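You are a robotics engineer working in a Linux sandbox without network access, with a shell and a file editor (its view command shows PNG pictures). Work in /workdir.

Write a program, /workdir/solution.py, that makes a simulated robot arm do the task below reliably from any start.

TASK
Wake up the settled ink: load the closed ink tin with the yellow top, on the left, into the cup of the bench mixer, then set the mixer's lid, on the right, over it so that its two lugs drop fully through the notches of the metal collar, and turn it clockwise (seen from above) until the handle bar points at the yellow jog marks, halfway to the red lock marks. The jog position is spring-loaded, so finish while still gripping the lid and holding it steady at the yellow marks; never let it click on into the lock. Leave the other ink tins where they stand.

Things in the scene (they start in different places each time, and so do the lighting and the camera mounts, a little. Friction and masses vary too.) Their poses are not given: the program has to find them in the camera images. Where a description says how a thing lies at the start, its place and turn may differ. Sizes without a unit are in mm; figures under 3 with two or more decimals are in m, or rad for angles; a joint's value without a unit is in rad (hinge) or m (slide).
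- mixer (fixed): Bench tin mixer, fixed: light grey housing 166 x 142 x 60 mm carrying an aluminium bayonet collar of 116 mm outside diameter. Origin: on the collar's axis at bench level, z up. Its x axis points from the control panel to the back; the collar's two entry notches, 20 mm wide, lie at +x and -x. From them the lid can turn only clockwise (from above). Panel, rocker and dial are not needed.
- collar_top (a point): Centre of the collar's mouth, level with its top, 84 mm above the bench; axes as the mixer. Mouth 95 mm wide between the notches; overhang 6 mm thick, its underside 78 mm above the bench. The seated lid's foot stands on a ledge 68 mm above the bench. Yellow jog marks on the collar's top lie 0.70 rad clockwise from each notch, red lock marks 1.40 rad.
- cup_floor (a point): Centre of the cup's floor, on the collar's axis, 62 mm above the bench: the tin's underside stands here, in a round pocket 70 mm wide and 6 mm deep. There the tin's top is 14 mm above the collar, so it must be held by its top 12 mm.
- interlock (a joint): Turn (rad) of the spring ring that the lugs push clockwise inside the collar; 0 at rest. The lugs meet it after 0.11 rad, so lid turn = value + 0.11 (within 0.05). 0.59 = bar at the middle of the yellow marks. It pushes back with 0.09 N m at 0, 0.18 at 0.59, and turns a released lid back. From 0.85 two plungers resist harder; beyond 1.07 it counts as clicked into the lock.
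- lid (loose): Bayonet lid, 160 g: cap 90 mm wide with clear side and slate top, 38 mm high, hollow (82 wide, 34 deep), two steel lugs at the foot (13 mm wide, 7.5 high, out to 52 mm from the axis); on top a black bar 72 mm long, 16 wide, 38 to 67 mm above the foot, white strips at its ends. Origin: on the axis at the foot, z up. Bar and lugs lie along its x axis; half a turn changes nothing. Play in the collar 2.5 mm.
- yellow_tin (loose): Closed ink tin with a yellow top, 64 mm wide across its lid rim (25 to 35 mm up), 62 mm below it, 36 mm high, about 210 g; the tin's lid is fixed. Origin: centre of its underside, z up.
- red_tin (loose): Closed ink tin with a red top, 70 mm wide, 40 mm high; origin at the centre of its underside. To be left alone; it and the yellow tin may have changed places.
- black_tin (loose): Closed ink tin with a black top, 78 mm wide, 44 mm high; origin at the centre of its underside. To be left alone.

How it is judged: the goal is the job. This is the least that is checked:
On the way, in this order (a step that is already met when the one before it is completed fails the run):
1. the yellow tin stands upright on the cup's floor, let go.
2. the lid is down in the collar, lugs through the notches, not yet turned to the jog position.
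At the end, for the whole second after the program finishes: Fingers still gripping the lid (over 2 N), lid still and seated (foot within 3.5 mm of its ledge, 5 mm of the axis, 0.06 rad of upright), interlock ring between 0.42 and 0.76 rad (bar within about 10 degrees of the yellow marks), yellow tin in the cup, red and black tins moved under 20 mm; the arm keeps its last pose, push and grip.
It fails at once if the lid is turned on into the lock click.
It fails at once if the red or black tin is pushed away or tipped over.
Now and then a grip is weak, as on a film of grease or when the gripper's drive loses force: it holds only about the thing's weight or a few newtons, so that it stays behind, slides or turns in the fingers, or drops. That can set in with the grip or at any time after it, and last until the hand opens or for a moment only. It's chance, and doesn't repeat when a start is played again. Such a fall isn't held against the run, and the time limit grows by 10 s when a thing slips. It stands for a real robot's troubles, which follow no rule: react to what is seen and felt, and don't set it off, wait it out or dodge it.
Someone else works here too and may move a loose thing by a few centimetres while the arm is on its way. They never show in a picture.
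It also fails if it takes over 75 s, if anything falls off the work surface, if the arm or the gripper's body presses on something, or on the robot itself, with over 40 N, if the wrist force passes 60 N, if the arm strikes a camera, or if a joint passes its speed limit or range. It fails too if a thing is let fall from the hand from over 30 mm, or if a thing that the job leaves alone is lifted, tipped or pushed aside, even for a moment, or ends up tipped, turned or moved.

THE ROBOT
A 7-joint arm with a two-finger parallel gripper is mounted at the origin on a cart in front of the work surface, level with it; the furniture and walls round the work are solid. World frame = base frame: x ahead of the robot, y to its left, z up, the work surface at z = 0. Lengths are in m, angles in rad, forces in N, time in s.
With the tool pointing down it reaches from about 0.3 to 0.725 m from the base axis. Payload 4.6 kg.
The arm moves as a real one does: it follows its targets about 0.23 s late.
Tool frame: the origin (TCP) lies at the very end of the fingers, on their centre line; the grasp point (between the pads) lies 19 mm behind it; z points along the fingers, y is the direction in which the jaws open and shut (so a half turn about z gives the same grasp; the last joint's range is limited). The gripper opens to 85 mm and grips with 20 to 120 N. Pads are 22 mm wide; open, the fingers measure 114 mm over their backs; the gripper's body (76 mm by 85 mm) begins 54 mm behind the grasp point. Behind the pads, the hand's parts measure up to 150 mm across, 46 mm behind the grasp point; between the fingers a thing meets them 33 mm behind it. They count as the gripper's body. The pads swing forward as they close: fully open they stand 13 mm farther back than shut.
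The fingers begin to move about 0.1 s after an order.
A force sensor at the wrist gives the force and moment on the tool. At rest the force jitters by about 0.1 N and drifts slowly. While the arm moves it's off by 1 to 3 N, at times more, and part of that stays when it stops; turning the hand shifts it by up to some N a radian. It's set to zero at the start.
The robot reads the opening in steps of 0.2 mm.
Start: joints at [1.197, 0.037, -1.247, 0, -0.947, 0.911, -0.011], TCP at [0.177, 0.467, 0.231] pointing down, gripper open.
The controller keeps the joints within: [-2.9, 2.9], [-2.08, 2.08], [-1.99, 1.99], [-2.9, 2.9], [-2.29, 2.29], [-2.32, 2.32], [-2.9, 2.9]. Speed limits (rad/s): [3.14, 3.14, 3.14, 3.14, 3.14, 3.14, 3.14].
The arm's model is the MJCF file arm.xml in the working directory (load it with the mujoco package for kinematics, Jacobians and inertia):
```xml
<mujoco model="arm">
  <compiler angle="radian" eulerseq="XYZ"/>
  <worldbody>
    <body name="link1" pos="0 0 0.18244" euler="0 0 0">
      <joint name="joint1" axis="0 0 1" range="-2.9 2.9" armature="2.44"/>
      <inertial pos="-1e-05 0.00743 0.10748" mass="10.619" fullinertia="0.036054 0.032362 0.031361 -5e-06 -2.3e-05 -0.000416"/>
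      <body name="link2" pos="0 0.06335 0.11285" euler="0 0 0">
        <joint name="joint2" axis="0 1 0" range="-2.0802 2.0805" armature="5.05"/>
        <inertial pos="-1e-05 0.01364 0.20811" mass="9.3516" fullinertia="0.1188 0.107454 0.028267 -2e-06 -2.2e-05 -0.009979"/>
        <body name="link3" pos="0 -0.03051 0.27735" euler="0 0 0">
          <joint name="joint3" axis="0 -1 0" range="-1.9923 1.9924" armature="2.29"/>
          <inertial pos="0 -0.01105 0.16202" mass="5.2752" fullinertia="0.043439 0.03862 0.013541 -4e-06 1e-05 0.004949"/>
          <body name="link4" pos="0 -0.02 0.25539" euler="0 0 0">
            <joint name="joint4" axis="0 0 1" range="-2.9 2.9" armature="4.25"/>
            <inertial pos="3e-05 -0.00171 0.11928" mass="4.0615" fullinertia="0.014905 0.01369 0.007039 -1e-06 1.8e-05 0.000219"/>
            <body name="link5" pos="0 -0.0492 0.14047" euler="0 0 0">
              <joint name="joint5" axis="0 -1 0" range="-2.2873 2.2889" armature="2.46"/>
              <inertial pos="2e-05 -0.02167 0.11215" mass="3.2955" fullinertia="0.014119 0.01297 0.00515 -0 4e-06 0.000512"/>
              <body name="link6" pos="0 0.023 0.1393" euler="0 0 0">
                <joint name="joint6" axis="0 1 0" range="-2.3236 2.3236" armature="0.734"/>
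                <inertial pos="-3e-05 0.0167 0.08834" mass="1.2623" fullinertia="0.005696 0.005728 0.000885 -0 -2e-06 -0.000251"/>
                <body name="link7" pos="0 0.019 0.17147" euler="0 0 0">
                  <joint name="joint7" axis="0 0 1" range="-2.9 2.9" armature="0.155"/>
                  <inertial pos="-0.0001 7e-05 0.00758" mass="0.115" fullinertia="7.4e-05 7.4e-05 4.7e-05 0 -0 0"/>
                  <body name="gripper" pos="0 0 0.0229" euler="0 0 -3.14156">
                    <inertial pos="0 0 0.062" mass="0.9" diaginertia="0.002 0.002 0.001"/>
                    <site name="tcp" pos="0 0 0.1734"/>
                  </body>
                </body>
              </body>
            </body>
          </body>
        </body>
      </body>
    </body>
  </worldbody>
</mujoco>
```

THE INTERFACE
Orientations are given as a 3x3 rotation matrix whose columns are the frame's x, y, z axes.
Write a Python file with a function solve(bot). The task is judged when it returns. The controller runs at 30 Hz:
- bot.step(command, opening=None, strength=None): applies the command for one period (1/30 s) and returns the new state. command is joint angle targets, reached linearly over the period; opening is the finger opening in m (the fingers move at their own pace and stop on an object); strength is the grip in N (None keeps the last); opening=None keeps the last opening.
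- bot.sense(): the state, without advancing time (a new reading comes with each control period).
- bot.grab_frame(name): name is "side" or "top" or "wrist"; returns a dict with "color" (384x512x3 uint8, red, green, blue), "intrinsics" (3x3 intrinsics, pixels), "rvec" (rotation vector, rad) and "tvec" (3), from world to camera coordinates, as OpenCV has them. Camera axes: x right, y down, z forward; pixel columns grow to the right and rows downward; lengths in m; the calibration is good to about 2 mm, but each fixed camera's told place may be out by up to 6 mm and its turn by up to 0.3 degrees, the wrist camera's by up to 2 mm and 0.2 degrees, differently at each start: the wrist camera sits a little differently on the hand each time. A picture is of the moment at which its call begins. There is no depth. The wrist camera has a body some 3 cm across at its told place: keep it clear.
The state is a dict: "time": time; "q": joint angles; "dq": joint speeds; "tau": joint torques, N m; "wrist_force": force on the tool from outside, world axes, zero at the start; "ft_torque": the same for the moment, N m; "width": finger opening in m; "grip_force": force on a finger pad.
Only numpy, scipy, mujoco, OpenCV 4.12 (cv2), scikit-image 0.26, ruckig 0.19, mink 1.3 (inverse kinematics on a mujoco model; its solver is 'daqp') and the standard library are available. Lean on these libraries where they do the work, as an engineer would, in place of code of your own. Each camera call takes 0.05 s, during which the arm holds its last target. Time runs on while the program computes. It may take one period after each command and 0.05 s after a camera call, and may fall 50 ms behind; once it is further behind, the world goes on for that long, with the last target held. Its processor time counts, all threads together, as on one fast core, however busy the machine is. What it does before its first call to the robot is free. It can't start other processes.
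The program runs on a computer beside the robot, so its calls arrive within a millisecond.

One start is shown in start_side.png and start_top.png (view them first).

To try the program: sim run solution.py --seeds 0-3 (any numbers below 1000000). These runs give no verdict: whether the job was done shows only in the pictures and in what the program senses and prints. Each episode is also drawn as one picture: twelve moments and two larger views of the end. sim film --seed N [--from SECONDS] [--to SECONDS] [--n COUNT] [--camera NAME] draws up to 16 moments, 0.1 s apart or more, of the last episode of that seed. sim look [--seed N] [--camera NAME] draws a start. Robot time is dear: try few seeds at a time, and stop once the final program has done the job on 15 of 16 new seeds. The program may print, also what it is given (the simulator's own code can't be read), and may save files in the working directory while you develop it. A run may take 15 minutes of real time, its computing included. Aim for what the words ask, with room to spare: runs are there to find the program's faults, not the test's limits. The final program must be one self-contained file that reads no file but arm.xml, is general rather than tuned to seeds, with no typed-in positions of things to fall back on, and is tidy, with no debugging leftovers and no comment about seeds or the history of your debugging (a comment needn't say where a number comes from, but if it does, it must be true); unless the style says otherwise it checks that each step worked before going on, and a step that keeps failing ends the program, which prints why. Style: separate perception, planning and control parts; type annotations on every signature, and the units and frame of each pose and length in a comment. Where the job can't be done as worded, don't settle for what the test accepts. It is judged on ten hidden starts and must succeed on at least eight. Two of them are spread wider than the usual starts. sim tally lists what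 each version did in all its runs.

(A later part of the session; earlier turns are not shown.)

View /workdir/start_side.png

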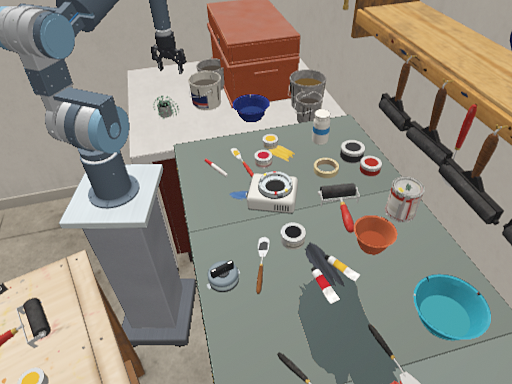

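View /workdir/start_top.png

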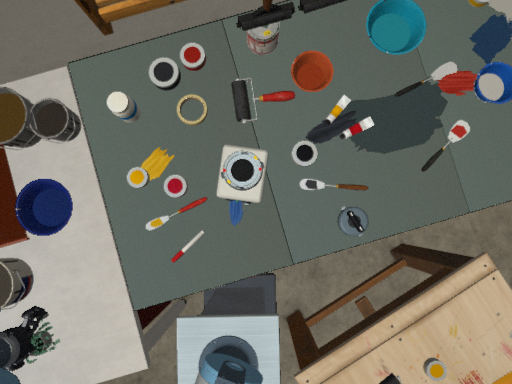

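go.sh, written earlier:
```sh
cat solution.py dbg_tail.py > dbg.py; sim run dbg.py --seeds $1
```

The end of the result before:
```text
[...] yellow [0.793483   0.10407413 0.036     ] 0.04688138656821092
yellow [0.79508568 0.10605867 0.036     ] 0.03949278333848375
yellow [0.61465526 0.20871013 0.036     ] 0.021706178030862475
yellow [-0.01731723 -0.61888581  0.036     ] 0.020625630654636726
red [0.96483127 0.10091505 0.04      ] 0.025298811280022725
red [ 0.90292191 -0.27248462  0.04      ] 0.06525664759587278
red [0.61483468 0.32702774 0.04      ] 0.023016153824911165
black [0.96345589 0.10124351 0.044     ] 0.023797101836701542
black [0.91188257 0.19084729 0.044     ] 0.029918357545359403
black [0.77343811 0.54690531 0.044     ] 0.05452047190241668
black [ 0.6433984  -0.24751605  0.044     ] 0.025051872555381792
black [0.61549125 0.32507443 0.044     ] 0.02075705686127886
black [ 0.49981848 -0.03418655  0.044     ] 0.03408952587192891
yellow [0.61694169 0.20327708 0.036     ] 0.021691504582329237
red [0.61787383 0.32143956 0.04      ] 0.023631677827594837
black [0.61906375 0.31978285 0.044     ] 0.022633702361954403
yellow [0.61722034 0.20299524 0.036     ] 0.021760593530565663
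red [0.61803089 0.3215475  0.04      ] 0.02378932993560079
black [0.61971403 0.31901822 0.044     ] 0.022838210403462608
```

```bash
cd /workdir; bash go.sh 1-2
```

```text
seed 1: ran (34.35 s, 0.08 s of it while the program computed)
  peaks (forces smoothed over 0.04 s; joint_speed as a share of its limit): {'wrist_N': 21.38, 'joint_speed': 0.57}
  printed:
      7.3 measure_tin [618.8 201.7  36.4] y2.635 p0.023 | hand [614.5 208.1 165.1] -0.572 w85.0 g0 fz0.1 mz-0.05
      8.7 measure_tin [618.9 201.6  36.3] y2.898 p0.004 | hand [618.9 201.8  51.7] -0.572 w85.0 g0 fz0.0 mz-0.04
      10.0 measure_tin [618.9 201.6  36.3] y3.072 p0.001 | hand [618.9 201.6  19.6] -0.572 w85.0 g0 fz-0.2 mz-0.04
      11.8 measure_tin [618.8 201.5 132.5] y-0.308 p0.004 | hand [618.8 201.6 116.2] -0.572 w61.5 g65 fz-2.3 mz-0.05
      13.8 measure_tin [503.1 -41.7 133.3] y-0.328 p0.005 | hand [503.1 -41.6 117. ] -0.572 w61.5 g65 fz-2.2 mz-0.04
      18.3 measure_tin [502.8 -42.1  98.5] y3.031 p0.010 | hand [502.9 -42.1 132.3] -0.572 w85.0 g0 fz0.5 mz-0.04
      20.4 measure_lid [ 416.6 -220.8   66.6] y-1.157 p0.000 | hand [ 414.2 -213.6  165. ] -1.220 w85.0 g0 fz-0.5 mz-0.07
      21.7 measure_lid [ 416.5 -220.8   67.2] y-1.155 p0.000 | hand [ 416.7 -220.8   82.7] -1.157 w50.0 g0 fz0.6 mz-0.07
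      23.1 measure_lid [ 416.7 -221.3   67.9] y-1.155 p0.000 | hand [ 416.5 -220.8   44.7] -1.155 w50.0 g0 fz0.3 mz-0.07
      25.0 measure_lid [ 416.4 -220.8  178.3] y-1.157 p0.000 | hand [ 416.4 -220.8  155.5] -1.155 w14.5 g78 fz-1.5 mz-0.06
      27.0 measure_lid [502.9 -42.4 178.9] y0.306 p0.000 | hand [502.7 -42.3 156. ] 0.307 w14.5 g78 fz-1.5 mz-0.01
      31.0 measure_lid [502.5 -42.3 134.6] y0.308 p0.000 | hand [502.8 -42.1 112.2] 0.309 w14.5 g79 fz4.7 mz0.04
      33.0 measure_lid [503.7 -42.5 135.7] y-0.383 p0.000 | hand [503.3 -42.2 112.2] -0.389 w14.5 g80 fz12.5 mz0.26
    [33.0 s] the tin is loaded and the lid is held at the jog marks
    Pose(pos=array([ 0.5029, -0.0422,  0.084 ]), yaw=0.3077986812344511, pitch=0.0) [-0.0017  0.0013  0.0006]
    d/r1884851_869.pkl
seed 2: ran (36.65 s, 0.08 s of it while the program computed)
  peaks (forces smoothed over 0.04 s; joint_speed as a share of its limit): {'wrist_N': 22.49, 'joint_speed': 0.57}; upsets: ['yellow_tin was moved 19 mm at 7.1 s']
  printed:
      7.9 measure_tin [594.5 280.5  34.9] y1.962 p0.024 | hand [583.8 292.2 165.1] -1.035 w85.0 g0 fz-0.4 mz-0.02
      10.0 measure_tin [595.1 280.9  36.4] y-2.330 p0.007 | hand [594.5 280.5  51.2] 0.590 w85.0 g0 fz-0.2 mz-0.02
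      11.3 measure_tin [595.  280.9  36.4] y2.224 p0.001 | hand [595.1 280.8  19.6] 0.591 w85.0 g0 fz0.0 mz-0.01
      13.2 measure_tin [595.  280.8 132.7] y-2.467 p0.003 | hand [595.  280.8 116.4] 0.591 w61.2 g65 fz-2.6 mz-0.01
      16.3 measure_tin [ 602.  -113.1  133.3] y-2.515 p0.003 | hand [ 602.1 -113.   117. ] 0.591 w61.2 g65 fz-2.5 mz-0.01
      20.9 measure_tin [ 601.8 -113.5   98.3] y-2.278 p0.010 | hand [ 601.7 -113.5  132.4] 0.591 w85.0 g0 fz-0.1 mz-0.01
      23.0 measure_lid [ 430.8 -202.9   64.5] y0.145 p0.000 | hand [ 436.5 -201.7  165. ] 0.176 w85.0 g0 fz0.1 mz-0.01
      24.2 measure_lid [ 431.3 -203.    67. ] y0.143 p0.000 | hand [ 431.  -202.9   82.6] 0.146 w50.0 g0 fz0.1 mz-0.01
      25.7 measure_lid [ 431.5 -203.1   67.5] y0.144 p0.000 | hand [ 431.3 -203.1   44.7] 0.143 w50.0 g0 fz0.4 mz-0.00
      27.6 measure_lid [ 431.6 -202.9  179.1] y0.143 p0.000 | hand [ 431.2 -203.1  155.4] 0.143 w14.5 g78 fz-1.9 mz-0.01
      29.3 measure_lid [ 601.6 -113.8  179.6] y-0.295 p0.000 | hand [ 601.3 -113.8  156.1] -0.294 w14.5 g78 fz-1.5 mz-0.01
      33.2 measure_lid [ 601.8 -113.6  135.5] y-0.293 p0.000 | hand [ 601.5 -113.6  112.1] -0.293 w14.5 g79 fz6.0 mz-0.00
      35.3 measure_lid [ 602.1 -114.1  136.3] y-0.988 p0.000 | hand [ 601.6 -113.5  112.1] -0.992 w14.5 g79 fz4.5 mz0.24
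    [35.3 s] the tin is loaded and the lid is held at the jog marks
    Pose(pos=array([ 0.6017, -0.1136,  0.084 ]), yaw=-0.29401431708359316, pitch=0.0) [-0.0025 -0.0005 -0.0004]
    d/r1884879_541.pkl
seed 1 drawn, picture: /workdir/pics/film_4_1.png
seed 2 drawn, picture: /workdir/pics/film_4_2.png
2 run
```

View /workdir/pics/film_4_1.png

```bash
cd /workdir; cat > show.py <<'E'
import sys,pickle,cv2,numpy as np,mujoco
F,L=pickle.load(open(sys.argv[1],'rb'))
a,b=(float(sys.argv[2]),float(sys.argv[3])) if len(sys.argv)>2 else (0,99)
I=[]
for t,n,f in F:
    if a<=t<=b: i=f['color'][...,::-1].copy(); cv2.putText(i,f'{t:.1f}',(5,25),0,.8,(255,255,0),2); I.append(i)
I=I[-12:]
while len(I)%3: I.append(I[0]*0)
if I: cv2.imwrite('m.png',np.vstack([np.hstack(I[k:k+3]) for k in range(0,len(I),3)]))
E
cat > tr.py <<'E'
import sys,pickle,numpy as np,mujoco
np.set_printoptions(precision=2,suppress=True,linewidth=200)
F,L=pickle.load(open(sys.argv[1],'rb'))
m=mujoco.MjModel.from_xml_path('arm.xml'); d=mujoco.MjData(m)
def fk(q):
    d.qpos[:]=q; mujoco.mj_kinematics(m,d); return d.site_xpos[0]*1e3, np.arctan2(d.site_xmat[0][3],d.site_xmat[0][0])
for c,s in L[::int(sys.argv[4])]:
    if float(sys.argv[2])<s['time']<float(sys.argv[3]):
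        p,y=fk(s['q']); print(f"{s['time']:.2f} cz{fk(c)[0][2]:.2f}",p,f"{y:.3f}",s['wrist_force'],s['ft_torque'],f"w{s['width']*1e3:.1f} g{s['grip_force']:.1f}")
E
python show.py d/r1884851_869.pkl; python tr.py d/r1884851_869.pkl 14.5 17.6 3;echo; python tr.py d/r1884851_869.pkl 23 24 2; echo;python tr.py d/r1884851_869.pkl 28 34 3
```

View /workdir/m.png

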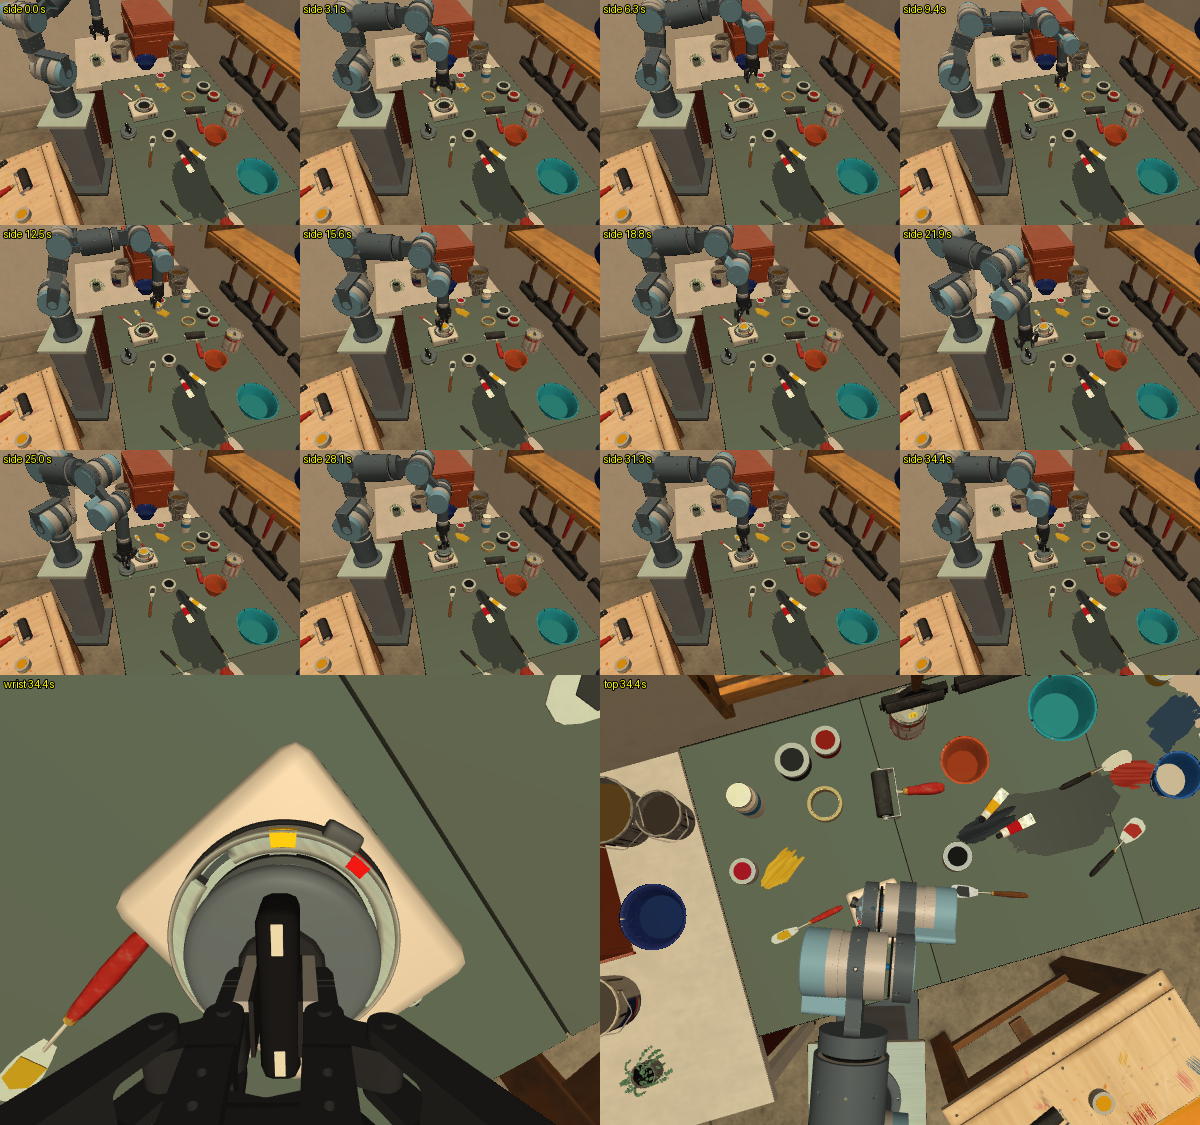

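```text
14.52 cz91.72 [502.83 -42.01  93.59] -0.572 [-4.74  1.55 -2.28] [ 0.    0.02 -0.04] w61.5 g65.5
14.62 cz91.72 [502.92 -42.01  92.64] -0.572 [-4.44  1.58 -2.34] [ 0.02  0.03 -0.04] w61.5 g65.5
14.72 cz91.67 [502.97 -42.02  92.19] -0.572 [-4.45  1.32 -2.01] [ 0.01  0.02 -0.04] w61.5 g65.5
14.82 cz90.74 [502.98 -42.03  91.93] -0.572 [-4.45  1.16 -2.13] [ 0.01  0.02 -0.04] w61.5 g65.5
14.92 cz89.74 [502.99 -42.02  91.45] -0.572 [-4.53  1.72 -2.04] [ 0.01  0.02 -0.04] w61.5 g65.5
15.02 cz88.74 [502.98 -42.03  90.7 ] -0.572 [-4.43  0.76 -1.93] [ 0.01  0.03 -0.04] w61.5 g65.5
15.12 cz87.74 [502.96 -42.02  89.82] -0.572 [-4.85  1.15 -1.95] [ 0.    0.02 -0.05] w61.5 g65.5
15.22 cz86.74 [502.96 -42.02  88.87] -0.572 [-4.68  1.29 -2.32] [ 0.01  0.03 -0.04] w61.5 g65.5
15.32 cz85.74 [502.95 -42.02  87.9 ] -0.572 [-4.29  1.53 -2.54] [ 0.    0.02 -0.04] w61.5 g65.5
15.42 cz84.74 [502.95 -42.03  86.91] -0.572 [-4.16  1.04 -1.92] [ 0.01  0.02 -0.04] w61.5 g65.5
15.52 cz83.74 [502.95 -42.02  85.91] -0.572 [-4.25  1.27 -2.13] [ 0.01  0.03 -0.04] w61.5 g65.5
15.62 cz82.79 [502.95 -42.01  84.92] -0.572 [-4.51  1.07 -2.23] [ 0.    0.02 -0.05] w61.5 g65.5
15.72 cz82.72 [502.95 -42.07  83.97] -0.572 [-4.35  1.29 -2.41] [ 0.01  0.02 -0.04] w61.5 g65.5
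15.82 cz82.72 [502.94 -42.09  83.33] -0.572 [-4.45  1.26 -2.51] [ 0.02  0.03 -0.04] w61.5 g65.5
15.92 cz82.68 [502.94 -42.09  83.01] -0.572 [-4.59  1.55 -2.2 ] [ 0.01  0.02 -0.04] w61.5 g65.5
16.02 cz82.38 [502.95 -42.1   82.84] -0.572 [-4.62  1.27 -2.08] [ 0.01  0.02 -0.05] w61.5 g65.5
16.12 cz82.08 [502.96 -42.1   82.65] -0.572 [-4.86  1.22 -2.29] [ 0.01  0.03 -0.03] w61.5 g65.5
16.22 cz81.78 [502.96 -42.1   82.4 ] -0.572 [-4.79  0.93 -2.06] [ 0.01  0.02 -0.05] w61.5 g65.5
16.32 cz81.48 [502.91 -42.09  82.15] -0.572 [-5.79  2.64  1.13] [ 0.26  0.19 -0.01] w61.5 g65.8
16.42 cz82.15 [502.9  -42.08  82.12] -0.572 [-6.44  2.69  3.02] [ 0.33  0.3  -0.02] w61.5 g66.0
16.52 cz82.15 [502.91 -42.08  82.12] -0.572 [-7.29  2.46  3.46] [ 0.31  0.41 -0.02] w61.5 g66.0
16.62 cz82.15 [502.91 -42.08  82.12] -0.572 [-7.08  2.78  3.74] [ 0.31  0.42 -0.02] w61.5 g66.0
16.72 cz82.15 [502.91 -42.08  82.11] -0.572 [-7.09  2.73  3.64] [ 0.31  0.41 -0.02] w61.5 g66.0
16.82 cz82.15 [502.91 -42.09  82.12] -0.572 [-7.47  2.45  3.85] [ 0.31  0.42 -0.02] w61.5 g66.0
16.92 cz82.15 [503.08 -42.11  82.04] -0.572 [-4.63  1.21  0.14] [ 0.01  0.02 -0.04] w69.6 g0.0
17.02 cz82.15 [503.09 -42.11  82.04] -0.572 [-4.75  1.28 -0.1 ] [ 0.01  0.04 -0.04] w83.0 g0.0
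17.12 cz82.15 [503.1  -42.12  82.04] -0.572 [-4.67  1.14 -0.07] [ 0.    0.02 -0.05] w85.0 g0.0
17.22 cz82.15 [503.09 -42.12  82.04] -0.572 [-4.85  1.1   0.12] [ 0.01  0.02 -0.05] w85.0 g0.0
17.32 cz82.54 [503.09 -42.11  82.04] -0.572 [-4.76  1.27  0.16] [ 0.    0.03 -0.05] w85.0 g0.0
17.42 cz88.23 [503.1  -42.11  82.04] -0.572 [-4.9   1.43 -0.02] [ 0.    0.02 -0.05] w85.0 g0.0
17.52 cz102.49 [503.07 -42.11  83.74] -0.572 [-4.15  1.2  -0.78] [ 0.    0.02 -0.05] w85.0 g0.0

23.07 cz44.00 [ 416.49 -220.78   45.06] -1.155 [-4.68  3.67  0.18] [ 0.01  0.02 -0.07] w50.0 g0.0
23.13 cz44.00 [ 416.51 -220.79   44.66] -1.155 [-4.84  3.18  0.29] [ 0.01  0.02 -0.07] w50.0 g0.0
23.25 cz44.00 [ 416.52 -220.8    44.3 ] -1.155 [-4.73  3.    0.44] [ 0.01  0.02 -0.07] w50.0 g0.0
23.32 cz44.00 [ 416.53 -220.81   44.2 ] -1.155 [-4.73  3.05  0.02] [ 0.02  0.02 -0.06] w46.5 g0.0
23.38 cz44.00 [ 416.52 -220.8    44.12] -1.155 [-4.53  3.26  0.42] [ 0.01  0.01 -0.07] w36.8 g0.0
23.45 cz44.00 [ 416.51 -220.8    44.08] -1.155 [-4.65  3.42  0.28] [ 0.01  0.03 -0.07] w26.7 g0.0
23.52 cz44.00 [ 416.51 -220.79   44.06] -1.155 [-4.4   3.13  0.21] [ 0.01  0.02 -0.07] w16.7 g0.0
23.58 cz44.00 [ 416.63 -220.87   44.24] -1.155 [-9.09  5.38 20.05] [ 0.38  0.82 -0.07] w14.5 g78.4
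23.65 cz44.00 [ 416.62 -220.87   44.24] -1.155 [-9.1   5.08 20.02] [ 0.37  0.82 -0.07] w14.5 g78.4
23.72 cz44.05 [ 416.63 -220.87   44.24] -1.155 [-8.95  5.11 19.93] [ 0.38  0.82 -0.07] w14.5 g78.4
23.78 cz45.33 [ 416.62 -220.86   44.24] -1.155 [-8.77  5.43 20.01] [ 0.38  0.83 -0.06] w14.5 g78.4
23.85 cz50.08 [ 416.63 -220.88   44.26] -1.155 [-8.76  4.9  15.78] [ 0.36  0.82 -0.08] w14.5 g78.1
23.92 cz59.24 [ 416.71 -220.91   44.56] -1.155 [-4.67  2.86 -2.  ] [ 0.01  0.01 -0.08] w14.5 g78.0
23.98 cz72.69 [ 416.39 -220.73   47.22] -1.155 [-4.39  3.97 -2.15] [ 0.02  0.03 -0.07] w14.5 g78.0

28.02 cz130.17 [502.83 -41.98 131.36] 0.308 [-2.43 -0.13 -1.1 ] [-0.  0.  0.] w14.5 g78.0
28.12 cz129.17 [502.83 -41.98 130.88] 0.308 [-2.15 -0.19 -1.04] [-0.    0.01 -0.  ] w14.5 g78.0
28.22 cz128.17 [502.81 -41.97 130.14] 0.308 [-2.19  0.19 -1.38] [ 0.01  0.01 -0.  ] w14.5 g78.0
28.32 cz127.17 [502.8  -41.98 129.25] 0.308 [-1.91 -0.55 -1.27] [ 0.    0.01 -0.01] w14.5 g78.0
28.42 cz126.17 [502.79 -41.97 128.31] 0.308 [-2.17 -0.61 -1.38] [-0.01  0.01 -0.01] w14.5 g78.0
28.52 cz125.17 [502.78 -42.04 127.33] 0.308 [-2.08 -0.77 -0.99] [-0.01  0.01 -0.  ] w14.5 g78.0
28.62 cz124.17 [502.78 -42.06 126.34] 0.308 [-2.35 -0.38 -1.41] [ 0.    0.02 -0.  ] w14.5 g78.0
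28.72 cz123.17 [502.78 -42.06 125.34] 0.308 [-2.4  -0.48 -1.31] [-0.    0.01 -0.  ] w14.5 g78.0
28.82 cz122.17 [502.77 -42.06 124.35] 0.308 [-2.26 -0.38 -1.49] [ 0.    0.01 -0.  ] w14.5 g78.0
28.92 cz121.17 [502.77 -42.06 123.35] 0.308 [-2.37 -0.39 -1.63] [-0.01  0.01  0.01] w14.5 g78.0
29.02 cz120.17 [502.78 -42.06 122.35] 0.308 [-2.03 -0.25 -1.49] [ 0.01  0.01 -0.01] w14.5 g78.0
29.12 cz119.17 [502.78 -42.06 121.36] 0.308 [-1.99  0.07 -1.59] [-0.    0.01  0.01] w14.5 g78.0
29.22 cz118.17 [502.78 -42.06 120.36] 0.308 [-2.47 -0.08 -1.49] [ 0.    0.01 -0.  ] w14.5 g78.0
29.32 cz117.17 [502.77 -42.06 119.35] 0.308 [-2.42 -0.38 -1.4 ] [ 0.    0.01 -0.01] w14.5 g78.0
29.42 cz116.17 [502.78 -42.06 118.35] 0.308 [-2.47 -0.09 -1.39] [-0.01  0.01 -0.  ] w14.5 g78.0
29.52 cz115.17 [502.78 -42.06 117.36] 0.308 [-2.32 -0.21 -1.28] [-0.    0.   -0.01] w14.5 g78.0
29.62 cz114.17 [502.78 -42.06 116.36] 0.308 [-2.31 -0.43 -1.36] [ 0.    0.01 -0.01] w14.5 g78.0
29.72 cz113.22 [502.78 -42.05 115.36] 0.308 [-2.28 -0.34 -1.14] [-0.    0.01 -0.01] w14.5 g78.0
29.82 cz113.15 [502.77 -42.06 114.4 ] 0.308 [-2.59 -0.44 -1.69] [ 0.    0.01 -0.01] w14.5 g78.0
29.92 cz113.15 [502.76 -42.06 113.76] 0.308 [-2.33 -0.71 -1.21] [-0.    0.01 -0.  ] w14.5 g78.0
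30.02 cz113.11 [502.77 -42.06 113.44] 0.308 [-2.58 -0.43 -1.75] [ 0.    0.   -0.01] w14.5 g78.0
30.12 cz112.81 [502.78 -42.05 113.27] 0.308 [-2.58 -0.44 -1.31] [0.   0.01 0.  ] w14.5 g78.0
30.22 cz112.51 [502.79 -42.06 113.08] 0.308 [-2.57 -0.25 -1.35] [ 0.    0.01 -0.  ] w14.5 g78.0
30.32 cz112.21 [502.79 -42.05 112.82] 0.308 [-2.66 -0.24 -1.26] [-0.    0.01 -0.  ] w14.5 g78.0
30.42 cz111.91 [502.78 -42.06 112.55] 0.308 [-2.33 -0.09 -1.54] [ 0.    0.01 -0.01] w14.5 g78.0
30.52 cz111.61 [502.78 -42.06 112.28] 0.308 [-2.91 -0.73  1.4 ] [-0.02  0.12  0.01] w14.5 g78.4
30.62 cz112.27 [502.83 -42.12 112.23] 0.309 [-3.94 -0.49  5.03] [0.11 0.29 0.04] w14.5 g78.8
30.72 cz112.27 [502.85 -42.12 112.23] 0.309 [-3.68 -0.11  4.67] [0.14 0.29 0.05] w14.5 g78.8
30.82 cz112.27 [502.84 -42.11 112.22] 0.309 [-3.97 -0.24  4.49] [0.14 0.3  0.04] w14.5 g78.8
30.92 cz112.27 [502.85 -42.12 112.23] 0.309 [-3.86 -0.39  4.72] [0.13 0.29 0.04] w14.5 g78.8
31.07 cz112.27 [502.84 -42.12 112.23] 0.309 [-3.91 -0.08  4.79] [0.13 0.29 0.05] w14.5 g78.8
31.17 cz112.27 [502.85 -42.11 112.23] 0.309 [-3.97 -0.2   4.62] [0.14 0.29 0.05] w14.5 g78.8
31.27 cz112.27 [502.84 -42.11 112.22] 0.302 [-3.33  0.35  5.07] [0.29 0.19 0.07] w14.5 g78.8
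31.37 cz112.27 [502.84 -42.11 112.21] 0.277 [-3.55  0.21  6.64] [0.22 0.18 0.07] w14.5 g79.0
31.47 cz112.27 [502.85 -42.12 112.21] 0.236 [-3.86 -0.09  7.83] [0.21 0.17 0.08] w14.5 g79.2
31.57 cz112.27 [502.88 -42.14 112.2 ] 0.186 [-4.46 -1.68  9.19] [-0.11  0.26  0.2 ] w14.5 g79.4
31.67 cz112.27 [502.91 -42.13 112.2 ] 0.131 [-4.46 -1.34 10.07] [-0.05  0.28  0.24] w14.5 g79.7
31.77 cz112.27 [502.95 -42.14 112.19] 0.073 [-4.58 -1.25 11.59] [-0.01  0.3   0.25] w14.5 g79.9
31.87 cz112.27 [503.   -42.14 112.19] 0.014 [-4.94 -0.61 12.18] [0.02 0.29 0.25] w14.5 g79.9
31.97 cz112.27 [503.05 -42.14 112.19] -0.045 [-5.34  0.14 11.74] [0.04 0.3  0.27] w14.5 g79.9
32.07 cz112.27 [503.11 -42.14 112.19] -0.105 [-5.18 -0.24 11.39] [0.05 0.31 0.29] w14.5 g79.9
32.17 cz112.27 [503.17 -42.15 112.19] -0.165 [-5.56  0.01 12.1 ] [0.05 0.32 0.29] w14.5 g79.9
32.27 cz112.27 [503.22 -42.16 112.19] -0.225 [-6.1  -0.07 12.2 ] [0.03 0.33 0.3 ] w14.5 g79.9
32.37 cz112.27 [503.27 -42.16 112.2 ] -0.283 [-5.8   0.52 11.67] [0.01 0.36 0.32] w14.5 g79.9
32.47 cz112.27 [503.3  -42.16 112.19] -0.331 [-6.36  0.2  12.42] [-0.02  0.4   0.3 ] w14.5 g79.9
32.57 cz112.27 [503.32 -42.17 112.19] -0.361 [-6.23 -0.09 12.02] [-0.05  0.4   0.3 ] w14.5 g79.9
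32.67 cz112.27 [503.33 -42.17 112.2 ] -0.376 [-6.36 -0.02 12.23] [-0.05  0.4   0.29] w14.5 g79.9
32.77 cz112.27 [503.33 -42.17 112.19] -0.384 [-6.81  0.22 12.42] [-0.05  0.41  0.29] w14.5 g80.0
32.87 cz112.27 [503.34 -42.17 112.19] -0.387 [-6.21  0.24 12.19] [-0.05  0.41  0.29] w14.5 g80.0
32.97 cz112.27 [503.33 -42.17 112.19] -0.389 [-6.58 -0.07 12.65] [-0.05  0.41  0.29] w14.5 g79.9
```

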